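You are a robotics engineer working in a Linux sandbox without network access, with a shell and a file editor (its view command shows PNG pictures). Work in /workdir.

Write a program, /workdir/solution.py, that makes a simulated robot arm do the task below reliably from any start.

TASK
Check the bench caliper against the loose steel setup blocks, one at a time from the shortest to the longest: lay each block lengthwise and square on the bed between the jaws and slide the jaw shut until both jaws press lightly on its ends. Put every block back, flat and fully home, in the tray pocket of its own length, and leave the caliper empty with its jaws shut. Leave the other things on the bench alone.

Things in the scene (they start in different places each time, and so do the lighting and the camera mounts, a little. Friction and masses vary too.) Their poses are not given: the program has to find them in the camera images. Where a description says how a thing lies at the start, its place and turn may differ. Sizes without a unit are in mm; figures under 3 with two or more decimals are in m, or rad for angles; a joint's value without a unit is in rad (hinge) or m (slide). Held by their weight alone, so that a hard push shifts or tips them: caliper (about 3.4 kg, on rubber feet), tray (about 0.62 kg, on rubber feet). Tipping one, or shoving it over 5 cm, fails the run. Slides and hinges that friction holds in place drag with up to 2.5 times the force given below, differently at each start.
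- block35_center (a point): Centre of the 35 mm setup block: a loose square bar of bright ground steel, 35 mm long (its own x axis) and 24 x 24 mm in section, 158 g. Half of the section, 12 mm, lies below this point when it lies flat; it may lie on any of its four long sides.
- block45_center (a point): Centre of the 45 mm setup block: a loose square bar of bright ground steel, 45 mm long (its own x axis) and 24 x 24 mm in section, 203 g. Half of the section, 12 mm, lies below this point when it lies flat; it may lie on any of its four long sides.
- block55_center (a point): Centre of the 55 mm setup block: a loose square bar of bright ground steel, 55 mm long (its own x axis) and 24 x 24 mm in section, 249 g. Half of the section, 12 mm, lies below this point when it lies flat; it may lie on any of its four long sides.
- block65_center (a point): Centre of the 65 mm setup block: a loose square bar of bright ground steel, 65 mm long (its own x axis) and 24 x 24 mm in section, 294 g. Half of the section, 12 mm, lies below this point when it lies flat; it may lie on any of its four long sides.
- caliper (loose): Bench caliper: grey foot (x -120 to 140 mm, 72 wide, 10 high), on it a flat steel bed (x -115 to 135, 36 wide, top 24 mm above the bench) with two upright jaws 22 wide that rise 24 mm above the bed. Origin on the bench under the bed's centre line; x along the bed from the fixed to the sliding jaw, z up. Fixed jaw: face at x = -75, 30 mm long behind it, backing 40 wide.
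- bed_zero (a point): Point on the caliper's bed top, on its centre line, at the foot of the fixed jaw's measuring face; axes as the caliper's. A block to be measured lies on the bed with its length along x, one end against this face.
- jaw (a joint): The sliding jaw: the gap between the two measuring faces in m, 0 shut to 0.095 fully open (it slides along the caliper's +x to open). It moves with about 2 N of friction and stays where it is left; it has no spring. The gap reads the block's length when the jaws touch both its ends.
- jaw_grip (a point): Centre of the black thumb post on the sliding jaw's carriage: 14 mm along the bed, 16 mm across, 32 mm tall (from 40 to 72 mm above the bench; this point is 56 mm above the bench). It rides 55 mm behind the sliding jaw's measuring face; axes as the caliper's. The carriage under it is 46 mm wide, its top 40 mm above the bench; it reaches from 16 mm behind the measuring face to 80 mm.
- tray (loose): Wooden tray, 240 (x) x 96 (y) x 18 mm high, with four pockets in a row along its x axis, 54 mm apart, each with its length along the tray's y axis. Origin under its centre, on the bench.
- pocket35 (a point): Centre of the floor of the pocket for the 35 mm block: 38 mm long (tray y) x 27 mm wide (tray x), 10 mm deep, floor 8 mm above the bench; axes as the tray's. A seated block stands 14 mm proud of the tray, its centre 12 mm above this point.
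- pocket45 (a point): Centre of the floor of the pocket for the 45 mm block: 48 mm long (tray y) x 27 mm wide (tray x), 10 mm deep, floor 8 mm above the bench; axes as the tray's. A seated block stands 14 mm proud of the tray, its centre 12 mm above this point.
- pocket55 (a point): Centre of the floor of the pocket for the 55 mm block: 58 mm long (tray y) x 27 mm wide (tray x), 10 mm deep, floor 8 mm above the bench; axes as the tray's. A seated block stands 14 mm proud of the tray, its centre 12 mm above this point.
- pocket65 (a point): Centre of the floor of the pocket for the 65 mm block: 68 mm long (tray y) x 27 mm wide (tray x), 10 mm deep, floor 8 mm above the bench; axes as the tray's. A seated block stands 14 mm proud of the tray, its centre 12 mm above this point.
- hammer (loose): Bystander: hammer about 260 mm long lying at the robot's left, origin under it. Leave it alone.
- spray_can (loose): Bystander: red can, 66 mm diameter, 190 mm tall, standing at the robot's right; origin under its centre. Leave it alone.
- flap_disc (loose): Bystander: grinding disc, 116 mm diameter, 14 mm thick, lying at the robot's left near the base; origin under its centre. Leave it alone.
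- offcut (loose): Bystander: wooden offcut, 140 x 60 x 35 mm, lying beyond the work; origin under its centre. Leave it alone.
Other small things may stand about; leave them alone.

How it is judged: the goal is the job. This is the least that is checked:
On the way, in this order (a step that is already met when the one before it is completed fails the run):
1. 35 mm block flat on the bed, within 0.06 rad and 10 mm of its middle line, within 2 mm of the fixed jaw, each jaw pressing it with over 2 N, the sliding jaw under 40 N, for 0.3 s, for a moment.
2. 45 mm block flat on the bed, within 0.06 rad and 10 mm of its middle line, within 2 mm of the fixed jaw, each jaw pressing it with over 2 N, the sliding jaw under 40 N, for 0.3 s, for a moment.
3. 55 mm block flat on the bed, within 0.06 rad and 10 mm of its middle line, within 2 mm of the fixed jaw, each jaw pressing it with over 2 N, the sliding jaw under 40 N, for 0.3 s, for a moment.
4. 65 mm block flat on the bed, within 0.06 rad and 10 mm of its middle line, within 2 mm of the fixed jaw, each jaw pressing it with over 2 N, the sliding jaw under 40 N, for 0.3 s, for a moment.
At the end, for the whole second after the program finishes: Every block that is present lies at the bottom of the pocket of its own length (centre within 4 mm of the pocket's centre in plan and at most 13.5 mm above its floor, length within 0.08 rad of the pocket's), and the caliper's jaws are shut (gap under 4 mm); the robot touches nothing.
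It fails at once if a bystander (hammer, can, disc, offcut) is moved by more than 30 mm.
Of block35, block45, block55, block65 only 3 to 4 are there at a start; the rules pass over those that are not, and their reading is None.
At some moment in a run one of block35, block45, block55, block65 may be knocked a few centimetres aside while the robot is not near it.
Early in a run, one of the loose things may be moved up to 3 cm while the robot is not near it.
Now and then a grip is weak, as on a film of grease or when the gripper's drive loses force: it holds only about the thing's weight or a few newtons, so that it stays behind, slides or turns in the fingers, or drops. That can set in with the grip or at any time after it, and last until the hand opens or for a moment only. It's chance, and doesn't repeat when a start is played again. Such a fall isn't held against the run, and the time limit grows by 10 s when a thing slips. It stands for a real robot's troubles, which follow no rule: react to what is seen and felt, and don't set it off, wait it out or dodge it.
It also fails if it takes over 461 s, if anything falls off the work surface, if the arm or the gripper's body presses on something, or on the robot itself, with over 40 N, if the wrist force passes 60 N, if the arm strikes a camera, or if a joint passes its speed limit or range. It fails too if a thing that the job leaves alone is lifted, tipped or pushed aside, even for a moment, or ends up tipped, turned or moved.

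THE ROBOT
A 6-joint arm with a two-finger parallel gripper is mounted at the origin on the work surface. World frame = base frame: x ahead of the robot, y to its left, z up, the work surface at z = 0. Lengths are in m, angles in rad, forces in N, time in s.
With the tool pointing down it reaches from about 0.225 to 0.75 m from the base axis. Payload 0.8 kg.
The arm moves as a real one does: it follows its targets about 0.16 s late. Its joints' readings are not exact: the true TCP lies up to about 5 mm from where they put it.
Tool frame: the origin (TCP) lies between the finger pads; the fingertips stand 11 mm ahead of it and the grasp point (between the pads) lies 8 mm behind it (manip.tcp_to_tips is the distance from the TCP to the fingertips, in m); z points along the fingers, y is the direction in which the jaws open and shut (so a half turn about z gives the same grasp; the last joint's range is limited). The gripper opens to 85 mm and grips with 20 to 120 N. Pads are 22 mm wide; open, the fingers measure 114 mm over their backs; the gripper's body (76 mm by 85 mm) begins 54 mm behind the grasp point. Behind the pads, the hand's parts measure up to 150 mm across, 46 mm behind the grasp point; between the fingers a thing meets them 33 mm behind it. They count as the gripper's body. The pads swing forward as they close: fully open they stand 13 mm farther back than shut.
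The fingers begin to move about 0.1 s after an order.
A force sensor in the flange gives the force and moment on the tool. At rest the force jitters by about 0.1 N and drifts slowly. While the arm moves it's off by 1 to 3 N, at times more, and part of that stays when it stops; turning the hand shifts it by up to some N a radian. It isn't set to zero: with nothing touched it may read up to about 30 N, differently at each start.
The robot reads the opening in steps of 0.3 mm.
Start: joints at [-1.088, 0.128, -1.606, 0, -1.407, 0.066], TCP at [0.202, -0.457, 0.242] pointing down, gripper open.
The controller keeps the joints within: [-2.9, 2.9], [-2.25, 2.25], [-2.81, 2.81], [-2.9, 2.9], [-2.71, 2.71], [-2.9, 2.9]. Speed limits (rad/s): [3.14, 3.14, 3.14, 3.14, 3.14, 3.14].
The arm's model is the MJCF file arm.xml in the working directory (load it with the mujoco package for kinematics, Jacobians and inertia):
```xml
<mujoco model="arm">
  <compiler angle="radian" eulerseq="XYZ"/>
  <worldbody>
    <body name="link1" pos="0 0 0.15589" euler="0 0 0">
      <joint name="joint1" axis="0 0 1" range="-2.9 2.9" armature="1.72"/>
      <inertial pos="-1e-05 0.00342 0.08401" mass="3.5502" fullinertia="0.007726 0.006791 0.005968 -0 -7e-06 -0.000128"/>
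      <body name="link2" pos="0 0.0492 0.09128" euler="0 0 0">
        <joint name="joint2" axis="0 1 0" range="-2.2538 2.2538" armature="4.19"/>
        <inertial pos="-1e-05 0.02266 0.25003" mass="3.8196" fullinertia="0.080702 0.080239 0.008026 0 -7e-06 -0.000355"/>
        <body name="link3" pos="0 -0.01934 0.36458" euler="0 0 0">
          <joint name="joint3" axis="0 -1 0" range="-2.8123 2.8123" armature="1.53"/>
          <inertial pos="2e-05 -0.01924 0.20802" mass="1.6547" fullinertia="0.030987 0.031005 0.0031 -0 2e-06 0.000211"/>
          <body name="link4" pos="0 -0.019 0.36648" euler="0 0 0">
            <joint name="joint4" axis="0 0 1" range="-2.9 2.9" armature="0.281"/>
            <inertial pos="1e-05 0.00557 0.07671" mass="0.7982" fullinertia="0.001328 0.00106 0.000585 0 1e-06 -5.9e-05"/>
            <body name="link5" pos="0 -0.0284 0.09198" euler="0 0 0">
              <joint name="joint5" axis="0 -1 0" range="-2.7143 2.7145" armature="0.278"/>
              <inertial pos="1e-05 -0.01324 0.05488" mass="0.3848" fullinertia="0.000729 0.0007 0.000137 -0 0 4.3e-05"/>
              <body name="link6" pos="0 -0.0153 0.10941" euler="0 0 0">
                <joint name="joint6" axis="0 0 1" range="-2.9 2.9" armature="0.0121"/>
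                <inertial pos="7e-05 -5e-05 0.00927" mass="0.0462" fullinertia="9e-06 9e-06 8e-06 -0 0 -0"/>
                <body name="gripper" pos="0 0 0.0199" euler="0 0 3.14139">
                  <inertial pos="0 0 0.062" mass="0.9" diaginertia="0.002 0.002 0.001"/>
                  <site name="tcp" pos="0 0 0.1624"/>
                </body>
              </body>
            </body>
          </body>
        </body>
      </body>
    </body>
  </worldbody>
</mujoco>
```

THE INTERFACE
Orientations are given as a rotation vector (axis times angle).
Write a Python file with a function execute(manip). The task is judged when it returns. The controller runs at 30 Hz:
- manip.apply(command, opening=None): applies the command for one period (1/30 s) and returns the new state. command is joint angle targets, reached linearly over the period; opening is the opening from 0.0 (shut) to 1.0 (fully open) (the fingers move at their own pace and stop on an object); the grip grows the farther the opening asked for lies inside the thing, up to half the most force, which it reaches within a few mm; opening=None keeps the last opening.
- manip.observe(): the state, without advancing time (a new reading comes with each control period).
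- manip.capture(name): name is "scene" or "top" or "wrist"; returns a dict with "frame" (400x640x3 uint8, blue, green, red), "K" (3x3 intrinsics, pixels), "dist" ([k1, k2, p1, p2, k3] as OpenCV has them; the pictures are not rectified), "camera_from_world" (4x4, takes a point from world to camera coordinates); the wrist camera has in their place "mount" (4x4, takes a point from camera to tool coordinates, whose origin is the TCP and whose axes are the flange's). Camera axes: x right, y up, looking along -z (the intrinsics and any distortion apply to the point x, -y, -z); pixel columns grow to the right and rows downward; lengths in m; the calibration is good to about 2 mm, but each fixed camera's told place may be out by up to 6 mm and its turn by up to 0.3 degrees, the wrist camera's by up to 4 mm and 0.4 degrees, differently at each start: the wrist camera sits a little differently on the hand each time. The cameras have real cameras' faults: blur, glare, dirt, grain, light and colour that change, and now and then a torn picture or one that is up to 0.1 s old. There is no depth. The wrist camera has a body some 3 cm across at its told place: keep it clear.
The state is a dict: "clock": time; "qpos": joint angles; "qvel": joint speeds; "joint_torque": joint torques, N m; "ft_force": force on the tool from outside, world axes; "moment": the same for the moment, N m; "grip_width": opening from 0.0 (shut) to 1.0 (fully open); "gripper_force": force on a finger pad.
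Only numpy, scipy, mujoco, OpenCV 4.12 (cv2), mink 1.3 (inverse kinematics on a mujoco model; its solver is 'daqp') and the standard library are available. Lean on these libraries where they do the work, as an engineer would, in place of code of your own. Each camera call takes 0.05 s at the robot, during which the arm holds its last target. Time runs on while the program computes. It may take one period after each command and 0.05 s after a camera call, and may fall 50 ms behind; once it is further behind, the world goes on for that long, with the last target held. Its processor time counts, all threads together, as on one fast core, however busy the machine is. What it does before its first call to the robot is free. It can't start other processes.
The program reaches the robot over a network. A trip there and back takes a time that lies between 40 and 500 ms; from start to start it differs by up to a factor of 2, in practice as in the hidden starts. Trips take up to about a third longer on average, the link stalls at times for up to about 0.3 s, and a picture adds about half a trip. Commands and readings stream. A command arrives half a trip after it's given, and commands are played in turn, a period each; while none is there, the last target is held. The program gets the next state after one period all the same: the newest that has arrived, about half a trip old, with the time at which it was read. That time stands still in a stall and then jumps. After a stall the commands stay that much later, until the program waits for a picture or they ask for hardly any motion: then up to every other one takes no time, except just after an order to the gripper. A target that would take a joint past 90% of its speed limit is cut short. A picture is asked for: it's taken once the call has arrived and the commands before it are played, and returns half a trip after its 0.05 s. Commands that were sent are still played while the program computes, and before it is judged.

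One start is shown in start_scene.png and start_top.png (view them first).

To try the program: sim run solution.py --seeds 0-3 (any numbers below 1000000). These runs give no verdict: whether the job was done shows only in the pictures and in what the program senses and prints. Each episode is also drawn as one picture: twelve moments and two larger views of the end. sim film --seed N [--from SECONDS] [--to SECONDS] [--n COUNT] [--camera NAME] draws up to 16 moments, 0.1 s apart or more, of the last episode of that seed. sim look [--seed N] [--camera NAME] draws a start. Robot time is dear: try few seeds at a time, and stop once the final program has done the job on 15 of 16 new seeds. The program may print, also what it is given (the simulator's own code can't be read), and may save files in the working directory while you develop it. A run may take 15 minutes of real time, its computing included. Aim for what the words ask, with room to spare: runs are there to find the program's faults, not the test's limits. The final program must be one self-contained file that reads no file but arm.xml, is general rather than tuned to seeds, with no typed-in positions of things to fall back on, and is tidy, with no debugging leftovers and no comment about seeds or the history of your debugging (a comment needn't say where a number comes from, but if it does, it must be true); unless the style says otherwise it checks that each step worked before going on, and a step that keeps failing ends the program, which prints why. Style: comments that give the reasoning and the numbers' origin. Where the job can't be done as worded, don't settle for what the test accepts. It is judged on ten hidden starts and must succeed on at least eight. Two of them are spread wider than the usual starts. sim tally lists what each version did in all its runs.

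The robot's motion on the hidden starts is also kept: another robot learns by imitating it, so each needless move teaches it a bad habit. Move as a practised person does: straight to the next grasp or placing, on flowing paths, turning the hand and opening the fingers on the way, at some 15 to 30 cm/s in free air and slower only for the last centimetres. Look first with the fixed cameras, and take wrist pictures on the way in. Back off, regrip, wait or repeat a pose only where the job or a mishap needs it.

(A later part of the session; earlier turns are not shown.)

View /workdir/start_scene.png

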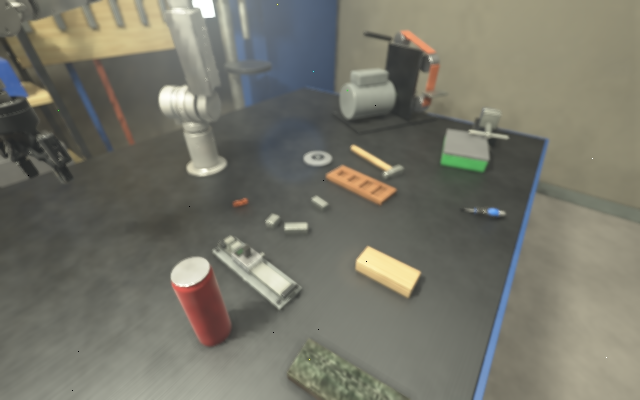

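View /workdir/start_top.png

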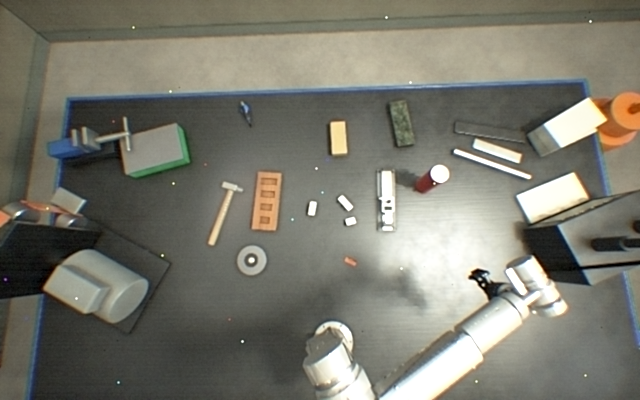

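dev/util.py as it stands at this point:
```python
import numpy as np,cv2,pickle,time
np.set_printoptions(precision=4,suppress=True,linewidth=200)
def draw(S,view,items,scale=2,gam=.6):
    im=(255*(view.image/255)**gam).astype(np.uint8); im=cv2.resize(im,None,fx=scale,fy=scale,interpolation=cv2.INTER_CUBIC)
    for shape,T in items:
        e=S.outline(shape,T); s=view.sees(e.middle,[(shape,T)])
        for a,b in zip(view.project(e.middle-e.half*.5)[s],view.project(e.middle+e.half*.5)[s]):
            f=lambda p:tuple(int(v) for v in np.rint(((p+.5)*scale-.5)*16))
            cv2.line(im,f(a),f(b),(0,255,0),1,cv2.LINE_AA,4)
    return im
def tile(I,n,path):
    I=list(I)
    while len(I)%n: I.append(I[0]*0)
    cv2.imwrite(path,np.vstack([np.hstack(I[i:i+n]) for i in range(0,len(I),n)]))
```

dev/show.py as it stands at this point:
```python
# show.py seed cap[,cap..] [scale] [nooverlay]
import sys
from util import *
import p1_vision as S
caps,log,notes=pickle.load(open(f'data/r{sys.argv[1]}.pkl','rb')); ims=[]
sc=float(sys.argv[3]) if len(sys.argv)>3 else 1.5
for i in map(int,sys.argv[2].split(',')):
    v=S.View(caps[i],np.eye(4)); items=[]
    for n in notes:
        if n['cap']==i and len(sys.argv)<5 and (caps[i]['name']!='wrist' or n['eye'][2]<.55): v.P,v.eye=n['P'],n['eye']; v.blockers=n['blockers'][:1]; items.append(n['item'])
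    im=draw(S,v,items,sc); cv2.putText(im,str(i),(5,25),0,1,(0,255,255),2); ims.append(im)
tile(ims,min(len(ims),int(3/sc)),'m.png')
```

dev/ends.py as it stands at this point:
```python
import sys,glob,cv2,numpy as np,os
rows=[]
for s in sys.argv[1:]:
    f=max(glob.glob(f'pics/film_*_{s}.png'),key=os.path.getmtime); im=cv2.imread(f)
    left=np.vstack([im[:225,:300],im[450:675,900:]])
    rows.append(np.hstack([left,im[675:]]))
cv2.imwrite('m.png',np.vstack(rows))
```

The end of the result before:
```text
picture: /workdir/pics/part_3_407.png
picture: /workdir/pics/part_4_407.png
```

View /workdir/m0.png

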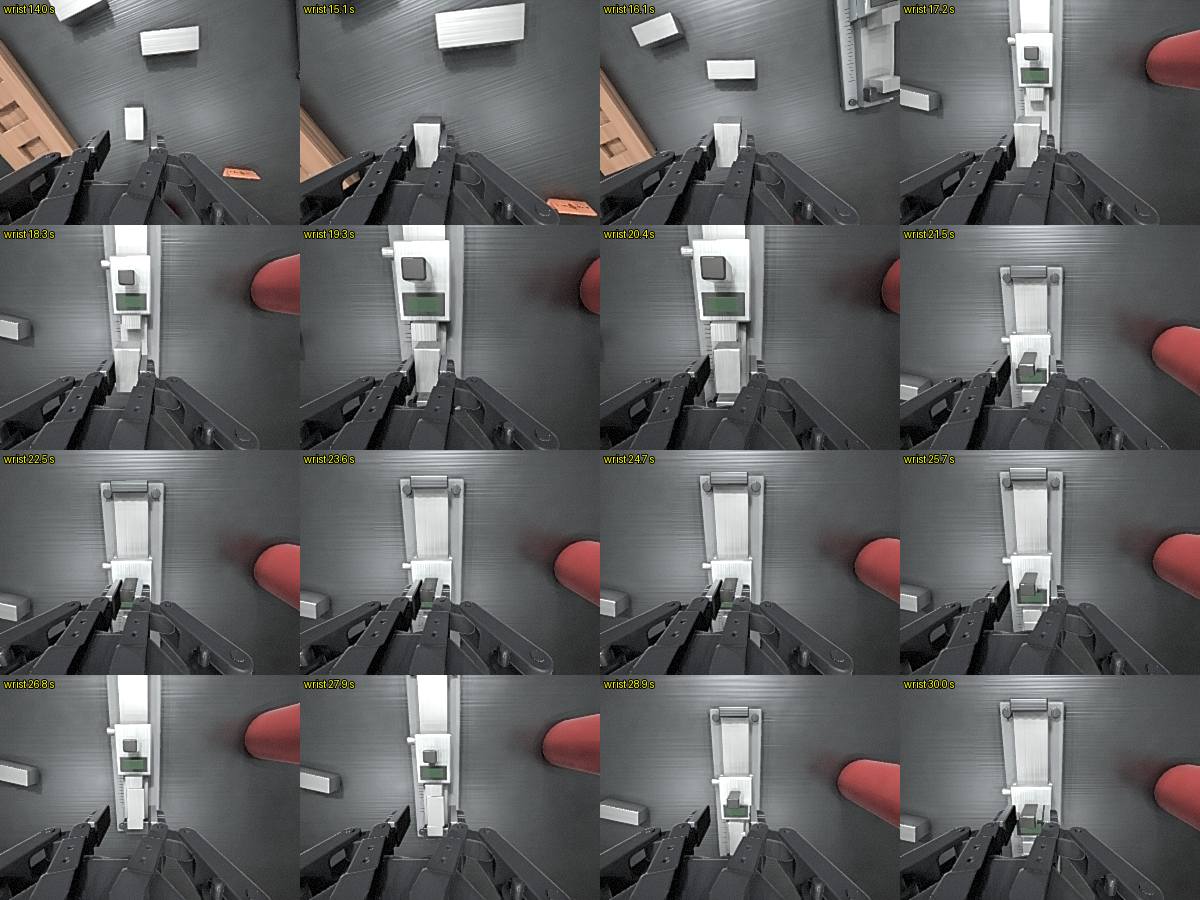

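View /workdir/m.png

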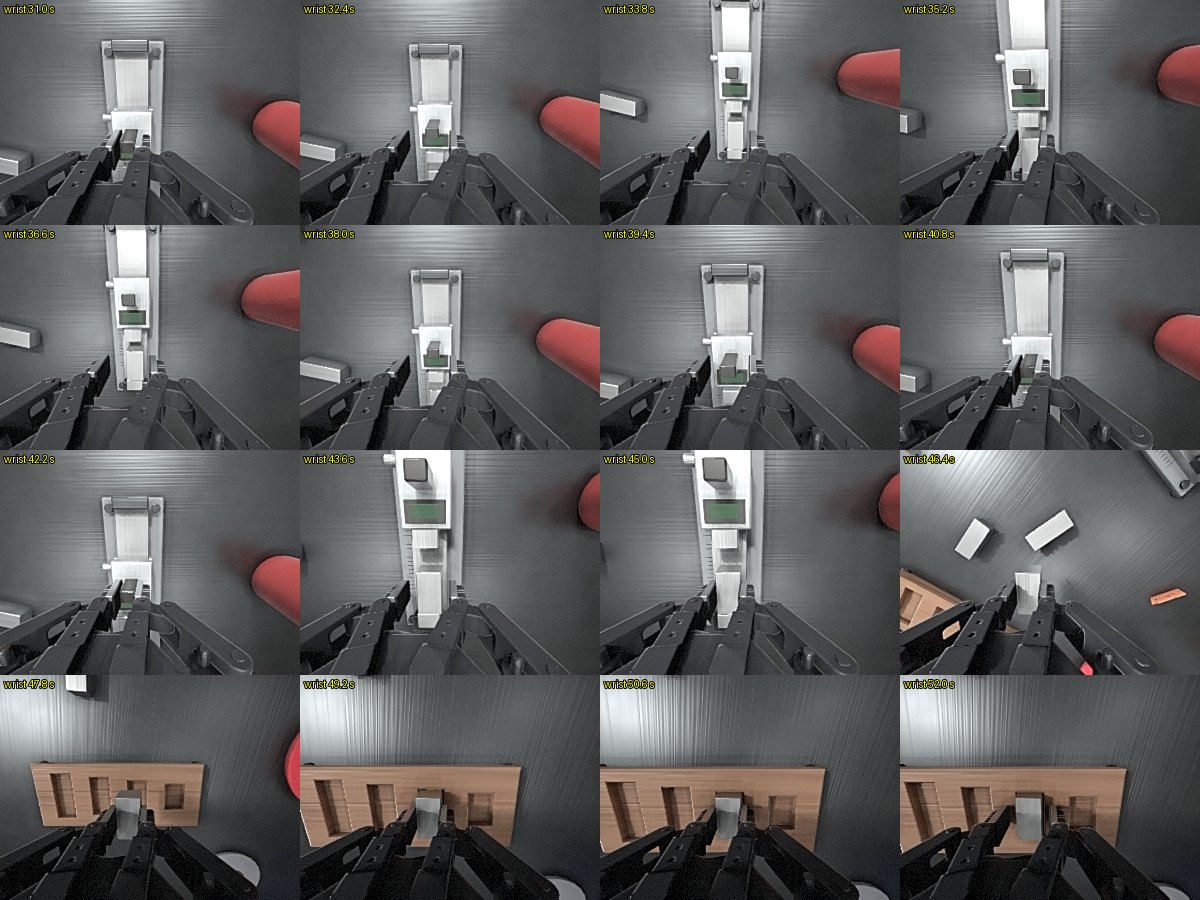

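```bash
cd /workdir && cat > dev/t17.py <<'P'
from util import *
for r in (1,2,3,4,5,6,7,8,9,11,12,20,21,100,101):
    caps,log,notes=pickle.load(open(f'data/r{r}.pkl','rb'))
    cs=sorted({n['cap'] for n in notes if n['name']=='caliper_model'}); out=[]
    for i in cs[:4]+cs[-2:]:
        n=max((n for n in notes if n['cap']==i and n['name']=='caliper_model'),key=lambda n:n['fit'][1]); p=n['fit'][0]; s=n['fit'][3]
        out.append(f"#{i} x{p[0]*1e3:.1f}±{s[0]*1e3:.1f} z{p[2]*1e3:.1f} g{p[6]*1e3:.1f}")
    print(r,' | '.join(out))
P
python dev/t17.py; python dev/show.py 21 3,4 1.5; cp m.png m0.png;  sim film --seed 407 --from 3 --to 12 --n 12 --camera wrist; cp $(ls -t pics/part_*_407.png | head -1) m.png
```

View /workdir/m0.png

View /workdir/m.png

```text
1 #2 x645.8±0.2 z-0.7 g17.9 | #3 x645.4±0.2 z-3.4 g17.6 | #4 x644.5±0.2 z-4.0 g46.3 | #6 x646.6±0.3 z-2.7 g46.3 | #43 x643.5±0.2 z-3.2 g76.8 | #45 x640.4±0.5 z-2.8 g81.5
2 #2 x661.6±0.2 z4.9 g62.6 | #4 x660.2±0.2 z-1.6 g62.6 | #6 x656.3±0.2 z-1.4 g60.2 | #10 x658.9±0.2 z-1.6 g58.0 | #23 x659.2±0.1 z-1.8 g76.4 | #24 x656.8±0.1 z-0.9 g1.5
3 #2 x552.8±0.2 z0.3 g7.0 | #3 x551.3±0.1 z-1.7 g6.5 | #4 x551.6±0.1 z-1.2 g47.1 | #6 x551.6±0.2 z-2.3 g48.0 | #30 x551.6±0.1 z-2.3 g78.8 | #31 x549.8±0.1 z-1.5 g1.2
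4 #2 x584.8±0.2 z0.0 g23.3 | #3 x581.9±0.1 z-1.6 g23.0 | #4 x581.4±0.1 z-0.9 g48.0 | #6 x582.0±0.2 z-0.2 g48.0 | #29 x581.8±0.1 z-1.2 g79.5 | #30 x581.2±0.1 z0.3 g0.7
5 #2 x584.5±0.2 z-0.0 g5.2 | #3 x581.7±0.2 z-1.1 g6.5 | #4 x581.9±0.1 z0.1 g47.2 | #6 x581.6±0.2 z0.0 g48.0 | #30 x581.6±0.1 z-1.1 g74.2 | #31 x581.0±0.1 z-0.2 g0.7
6 #2 x582.5±0.2 z0.0 g16.2 | #3 x579.2±0.1 z-1.7 g15.8 | #4 x579.8±0.1 z-1.9 g46.3 | #6 x578.8±0.2 z-1.2 g48.0 | #30 x579.2±0.2 z-1.8 g75.6 | #31 x578.1±0.2 z-0.8 g1.0
7 #2 x475.3±0.2 z0.0 g47.7 | #6 x474.9±0.2 z1.1 g47.7 | #8 x474.1±0.2 z0.8 g57.5 | #15 x474.0±0.2 z1.3 g58.0 | #37 x475.2±0.1 z1.1 g77.0 | #38 x473.8±0.1 z1.4 g0.4
8 #2 x605.6±0.2 z0.0 g57.6 | #9 x601.8±0.2 z-1.5 g57.6 | #11 x601.3±0.2 z-1.8 g57.4 | #20 x601.1±0.2 z-1.8 g58.0 | #48 x602.6±0.1 z-1.3 g76.6 | #49 x601.6±0.1 z-1.6 g0.8
9 #2 x570.3±0.2 z-0.0 g83.3 | #4 x568.8±0.2 z0.4 g83.3 | #6 x567.4±0.2 z0.3 g57.9 | #10 x568.1±0.2 z0.9 g58.0 | #28 x568.6±0.1 z0.1 g76.4 | #29 x568.0±0.1 z0.8 g0.6
11 #2 x445.9±0.2 z0.0 g79.3 | #4 x443.1±0.2 z-0.9 g79.3 | #6 x443.0±0.2 z-0.8 g57.0 | #10 x442.0±0.2 z0.1 g58.0 | #27 x444.0±0.1 z-1.6 g75.1 | #28 x442.7±0.1 z-0.3 g1.0
12 #2 x599.6±0.1 z0.0 g22.8 | #3 x597.9±0.2 z-1.1 g22.7 | #4 x596.7±0.1 z-1.2 g48.9 | #6 x598.2±0.2 z-0.5 g48.0 | #30 x597.2±0.1 z-2.1 g77.2 | #31 x598.0±0.2 z-0.0 g0.1
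20 #2 x521.5±0.2 z-0.0 g83.1 | #4 x520.9±0.2 z-0.7 g83.1 | #6 x520.1±0.2 z-1.4 g58.8 | #11 x520.7±0.2 z-1.7 g58.0 | #22 x520.7±0.1 z-1.5 g77.0 | #23 x520.0±0.1 z-1.5 g1.0
21 #2 x499.8±0.2 z0.0 g21.2 | #3 x497.5±0.2 z1.5 g19.4 | #4 x496.7±0.1 z1.2 g49.5 | #6 x498.2±0.2 z1.5 g48.0 | #23 x496.5±0.1 z1.5 g77.5 | #24 x495.9±0.1 z1.8 g0.8
100 #2 x570.8±0.2 z0.0 g15.8 | #3 x568.2±0.1 z-0.9 g15.3 | #4 x567.6±0.1 z-0.9 g47.6 | #6 x567.7±0.2 z-0.0 g48.0 | #36 x568.1±0.1 z-0.8 g76.5 | #37 x566.8±0.1 z-0.1 g0.9
101 #2 x538.9±0.2 z0.0 g87.5 | #4 x538.0±0.2 z-1.0 g87.5 | #6 x537.4±0.2 z-1.6 g68.3 | #7 x538.4±0.2 z-0.7 g67.8 | #24 x538.6±0.1 z-1.6 g77.5 | #25 x537.7±0.2 z-1.5 g0.9
picture: /workdir/pics/part_5_407.png
```

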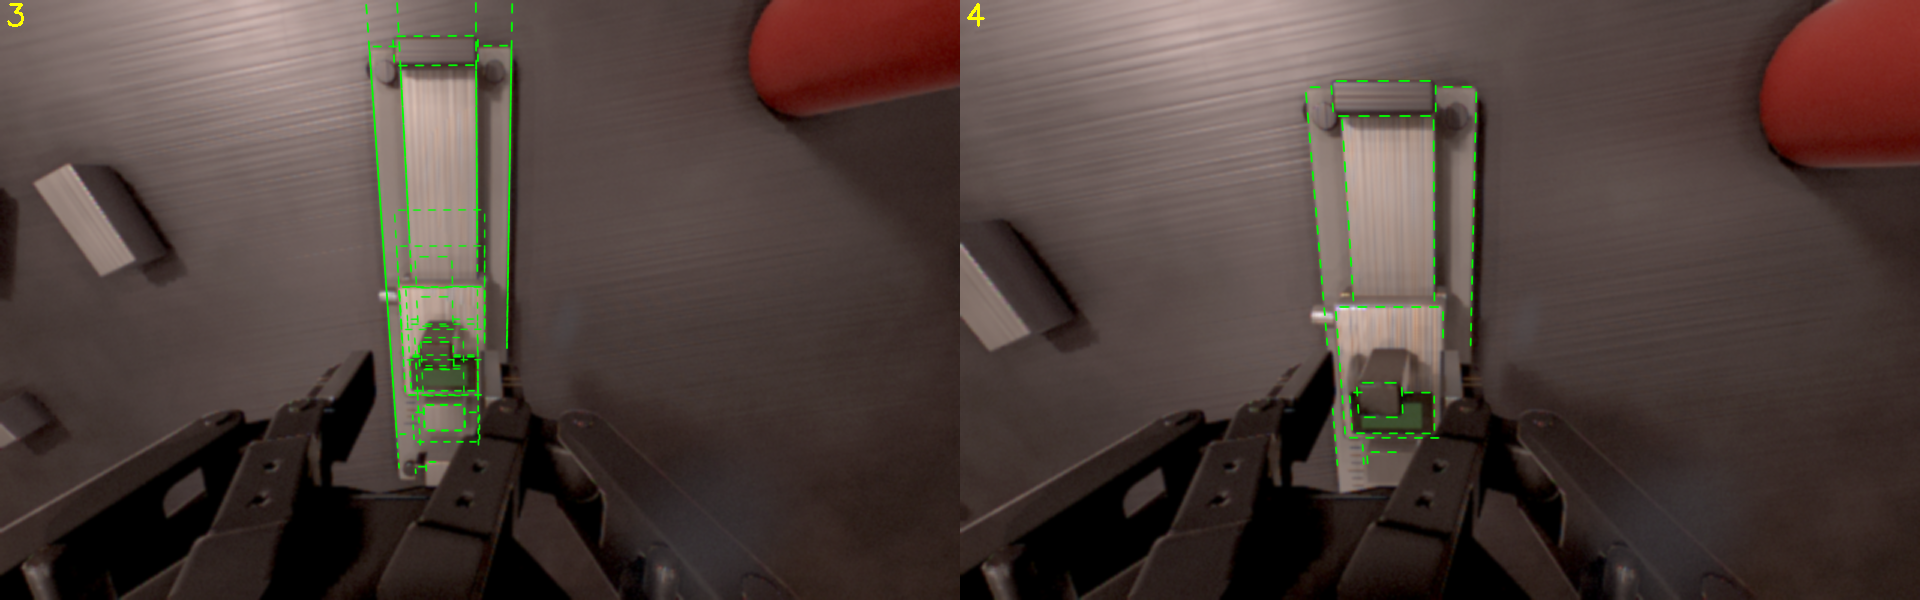

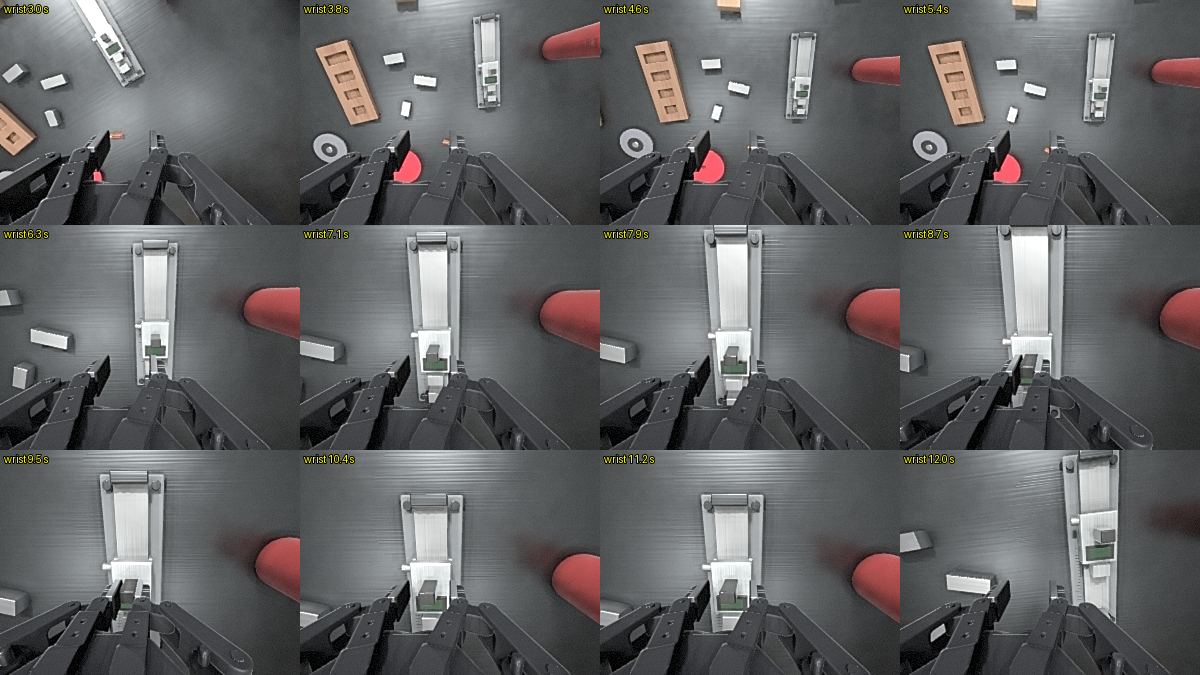

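```bash
cd /workdir && sim run solution.py --seeds 408-411 2>&1 | tee -a dev/final4.txt; python dev/ends.py 408 409 410 411
```

View /workdir/m.png

```text
seed 408: ran (81.68 s, 0.87 s of it while the program computed)
  peaks (forces smoothed over 0.04 s; joint_speed as a share of its limit): {'wrist_N': 14.43, 'joint_speed': 0.63}
  printed:
    35 mm block: pressed between the jaws with 4.8 N.
    45 mm block: pressed between the jaws with 7.5 N.
    65 mm block: pressed between the jaws with 6.7 N.
    Checked and put away: [35, 45, 65] mm. The caliper is shut.
seed 409: ran (137.63 s, 0.92 s of it while the program computed)
  peaks (forces smoothed over 0.04 s; joint_speed as a share of its limit): {'wrist_N': 28.17, 'joint_speed': 0.64}
  printed:
    35 mm block: pressed between the jaws with 6.8 N.
    45 mm block: pressed between the jaws with 5.7 N.
    45 mm block: the grip went weak, so the block was put down.
    55 mm block: the block slipped out of the fingers.
    55 mm block: pressed between the jaws with 5.5 N.
    65 mm block: pressed between the jaws with 5.7 N.
    Checked and put away: [35, 45, 55, 65] mm. The caliper is shut.
seed 410: ran (113.47 s, 0.99 s of it while the program computed)
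  peaks (forces smoothed over 0.04 s; joint_speed as a share of its limit): {'wrist_N': 13.5, 'joint_speed': 0.33}
  printed:
    35 mm block: pressed between the jaws with 4.7 N.
    45 mm block: pressed between the jaws with 7.0 N.
    55 mm block: pressed between the jaws with 5.0 N.
    65 mm block: pressed between the jaws with 4.9 N.
    Checked and put away: [35, 45, 55, 65] mm. The caliper is shut.
seed 411: ran (94.41 s, 1.06 s of it while the program computed)
  peaks (forces smoothed over 0.04 s; joint_speed as a share of its limit): {'wrist_N': 14.19, 'joint_speed': 0.59}
  printed:
    45 mm block: pressed between the jaws with 6.7 N.
    55 mm block: it has been moved.
    55 mm block: pressed between the jaws with 6.5 N.
    65 mm block: pressed between the jaws with 4.4 N.
    Checked and put away: [45, 55, 65] mm. The caliper is shut.
seed 408 drawn, picture: /workdir/pics/film_94_408.png
seed 409 drawn, picture: /workdir/pics/film_94_409.png
seed 410 drawn, picture: /workdir/pics/film_94_410.png
seed 411 drawn, picture: /workdir/pics/film_94_411.png
4 run
```

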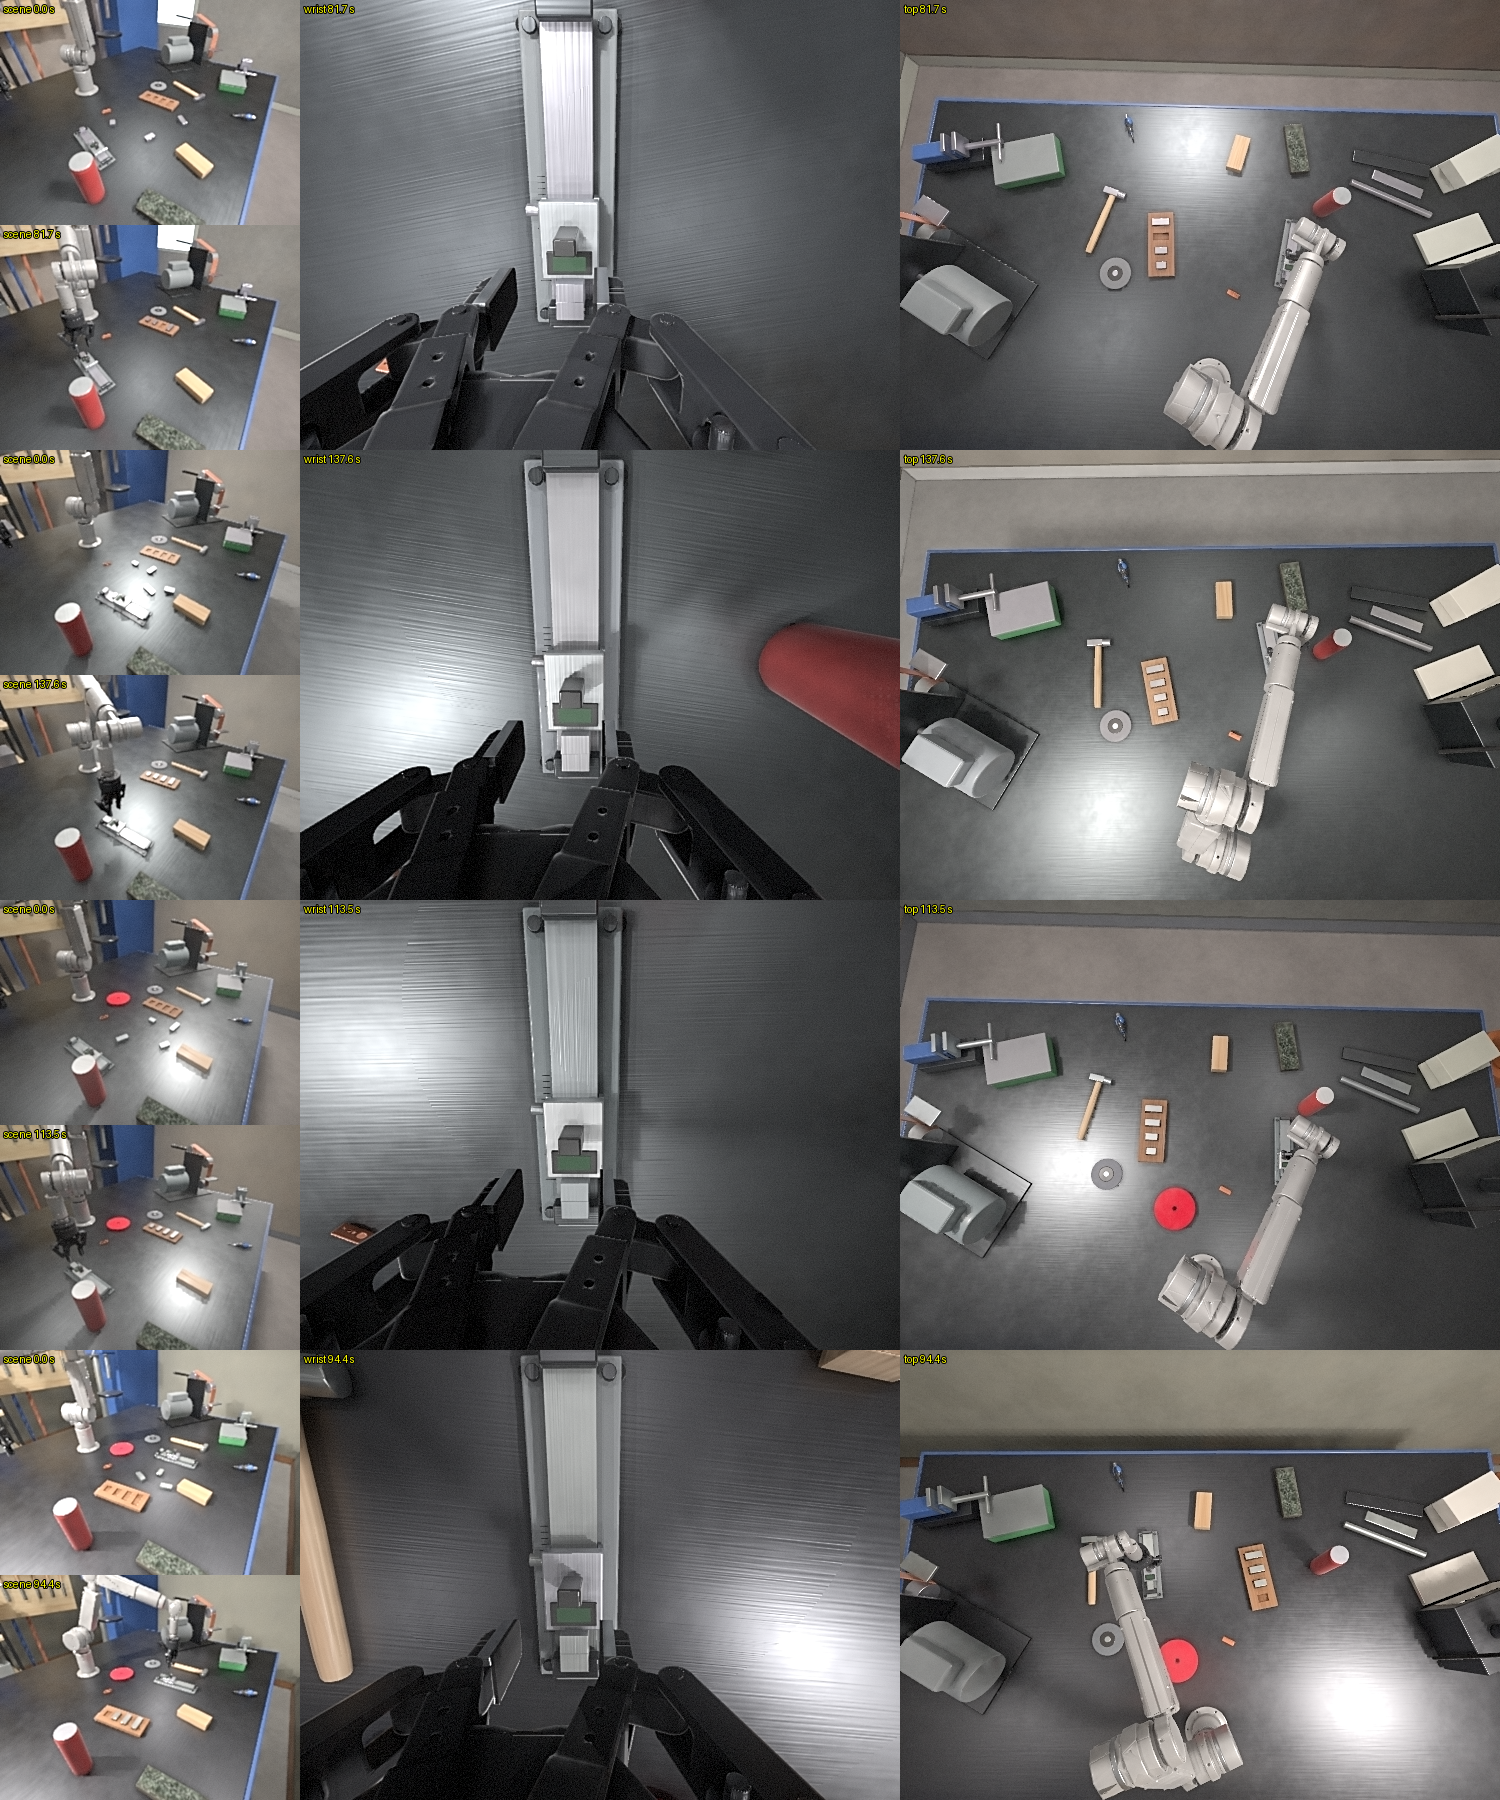

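```bash
cd /workdir && sim run solution.py --seeds 412-415 2>&1 | tee -a dev/final4.txt; python dev/ends.py 412 413 414 415; sim tally | tail -9; md5sum solution.py
python - <<'P'
import re,subprocess,cv2,numpy as np
t=open('dev/final4.txt').read(); ims=[]
for s,l in re.findall(r'seed (\d+): ran.*?put away: \[(.*?)\]',t,re.S):
    if l.count(',')==2:
        o=subprocess.run(['sim','look','--seed',s,'--camera','top'],capture_output=True,text=True).stdout
        im=cv2.imread(re.search(r'/\S+png',o).group(0)); h,w=im.shape[:2]; im=cv2.resize(im[int(.2*h):int(.8*h),int(.22*w):int(.8*w)],(560,380)); cv2.putText(im,s+' '+l,(3,20),0,.7,(0,255,255),2); ims.append(im)
while len(ims)%3: ims.append(ims[0]*0)
cv2.imwrite('m0.png',np.vstack([np.hstack(ims[i:i+3]) for i in range(0,len(ims),3)]))
P
```

View /workdir/m.png

View /workdir/m0.png

```text
seed 412: ran (96.97 s, 1.1 s of it while the program computed)
  peaks (forces smoothed over 0.04 s; joint_speed as a share of its limit): {'wrist_N': 17.14, 'joint_speed': 0.57}
  printed:
    45 mm block: pressed between the jaws with 4.6 N.
    45 mm block: met an edge 9 mm above its place.
    55 mm block: pressed between the jaws with 7.1 N.
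    65 mm block: it has been moved.
    65 mm block: pressed between the jaws with 6.1 N.
    Checked and put away: [45, 55, 65] mm. The caliper is shut.
seed 413: ran (86.5 s, 0.86 s of it while the program computed)
  peaks (forces smoothed over 0.04 s; joint_speed as a share of its limit): {'wrist_N': 12.07, 'joint_speed': 0.64}
  printed:
    35 mm block: the block slipped out of the fingers.
    35 mm block: pressed between the jaws with 4.7 N.
    45 mm block: pressed between the jaws with 5.3 N.
    65 mm block: pressed between the jaws with 4.9 N.
    Checked and put away: [35, 45, 65] mm. The caliper is shut.
seed 414: ran (93.14 s, 1.32 s of it while the program computed)
  peaks (forces smoothed over 0.04 s; joint_speed as a share of its limit): {'wrist_N': 14.83, 'joint_speed': 0.59}
  printed:
    35 mm block: pressed between the jaws with 4.8 N.
    55 mm block: pressed between the jaws with 4.8 N.
    65 mm block: pressed between the jaws with 4.4 N.
    Checked and put away: [35, 55, 65] mm. The caliper is shut.
seed 415: ran (84.6 s, 0.92 s of it while the program computed)
  peaks (forces smoothed over 0.04 s; joint_speed as a share of its limit): {'wrist_N': 13.18, 'joint_speed': 0.47}
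  printed:
    35 mm block: pressed between the jaws with 6.0 N.
    45 mm block: pressed between the jaws with 6.6 N.
    65 mm block: it has been moved.
    65 mm block: pressed between the jaws with 5.0 N.
    Checked and put away: [35, 45, 65] mm. The caliper is shut.
seed 412 drawn, picture: /workdir/pics/film_98_412.png
seed 413 drawn, picture: /workdir/pics/film_98_413.png
seed 414 drawn, picture: /workdir/pics/film_98_414.png
seed 415 drawn, picture: /workdir/pics/film_98_415.png
4 run
version 10, dev/run.py: 3 runs, on seeds 9,11-12; peak wrist force 14 N, highest fall 0 mm, largest shift of a thing to be left alone 0 mm
version 11, dev/run.py: 2 runs, on seeds 20-21; peak wrist force 14 N, highest fall 0 mm, largest shift of a thing to be left alone 0 mm
version 12, solution.py: 4 runs, on seeds 100-103; peak wrist force 18 N, highest fall 0 mm, largest shift of a thing to be left alone 0 mm
version 13, dev/stay.py: 2 runs, on seeds 100-101; peak wrist force 18 N, highest fall 0 mm, largest shift of a thing to be left alone 0 mm
version 14, solution.py: 4 runs, on seeds 104-107; peak wrist force 14 N, highest fall 0 mm, largest shift of a thing to be left alone 0 mm
version 15, solution.py: 4 runs, on seeds 108-111; peak wrist force 17 N, highest fall 0 mm, largest shift of a thing to be left alone 0 mm
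version 16, dev/look.py: 25 runs, on seeds 109,300-323; peak wrist force 1 N, highest fall 0 mm, largest shift of a thing to be left alone 0 mm
version 17, dev/look.py: 20 runs, on seeds 315,330-348; peak wrist force 1 N, highest fall 0 mm, largest shift of a thing to be left alone 0 mm
version 18, solution.py as it stands: 16 runs, on seeds 400-415; peak wrist force 28 N, highest fall 0 mm, largest shift of a thing to be left alone 0 mm
ec26c59a240f3ffa7f5fb052757606c9  solution.py
```

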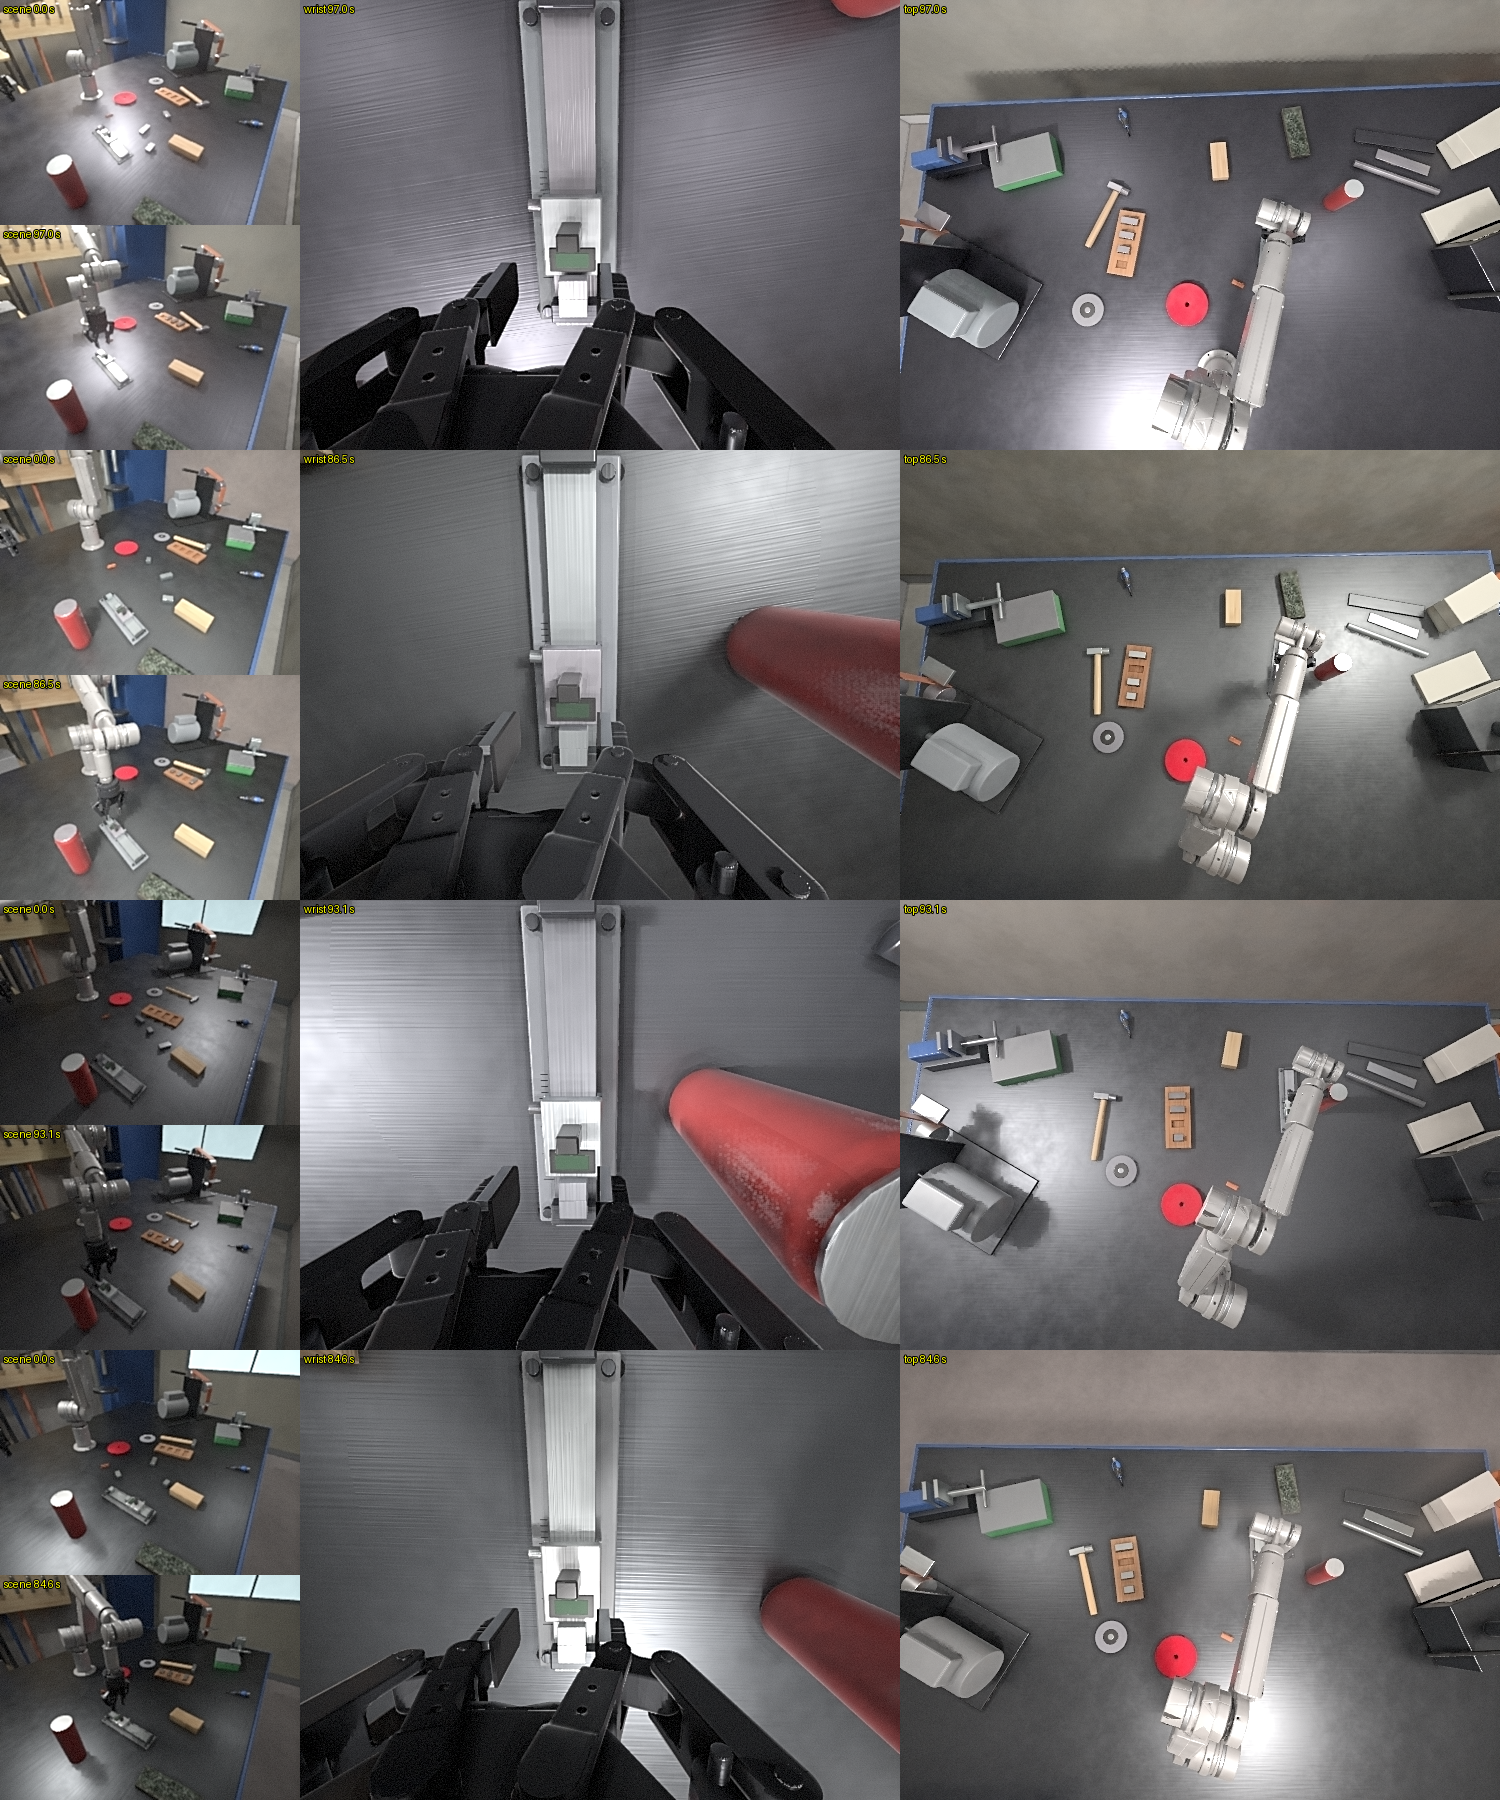

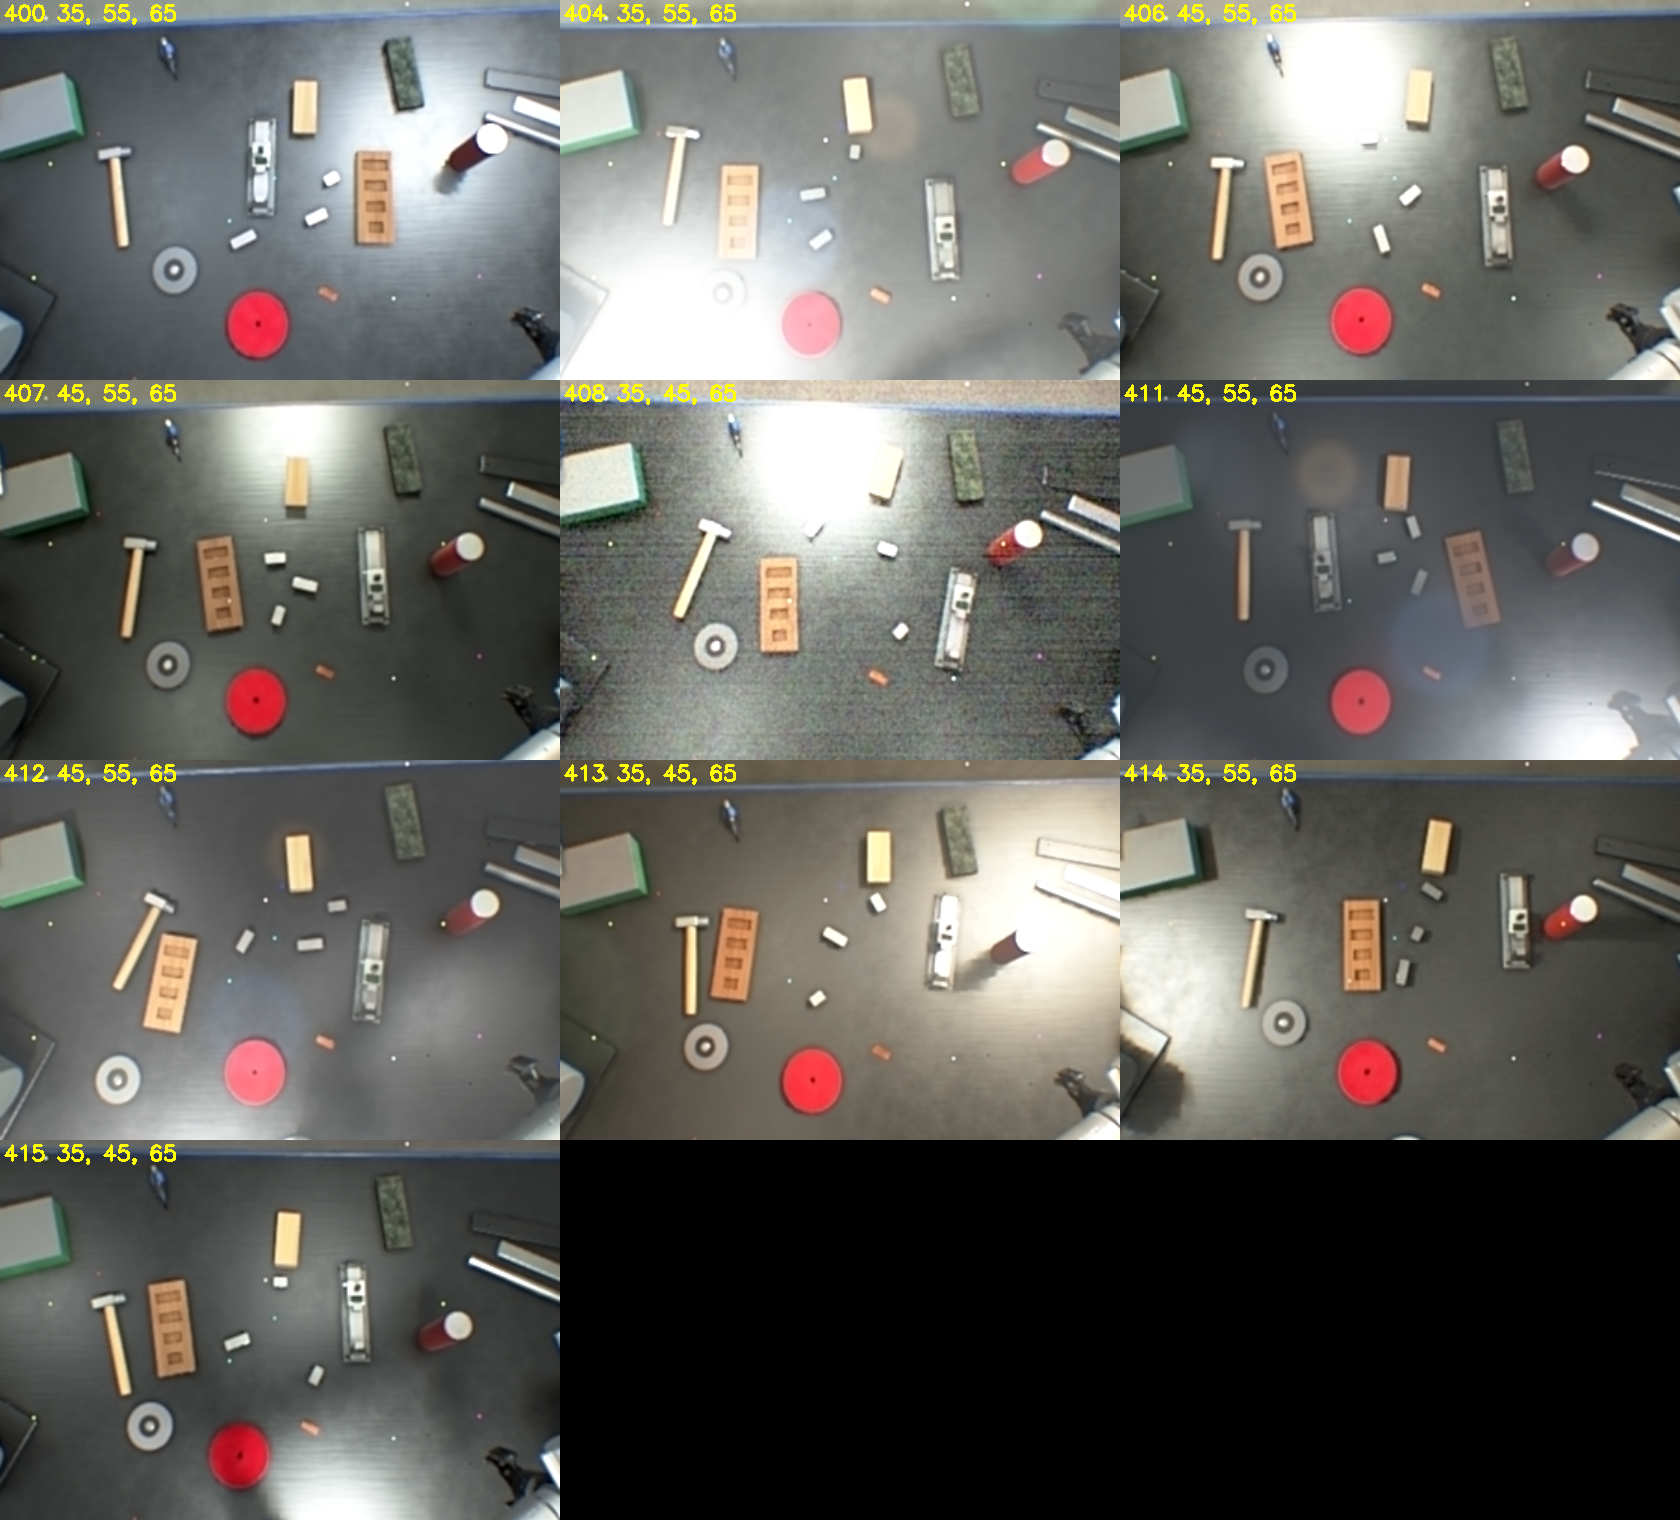

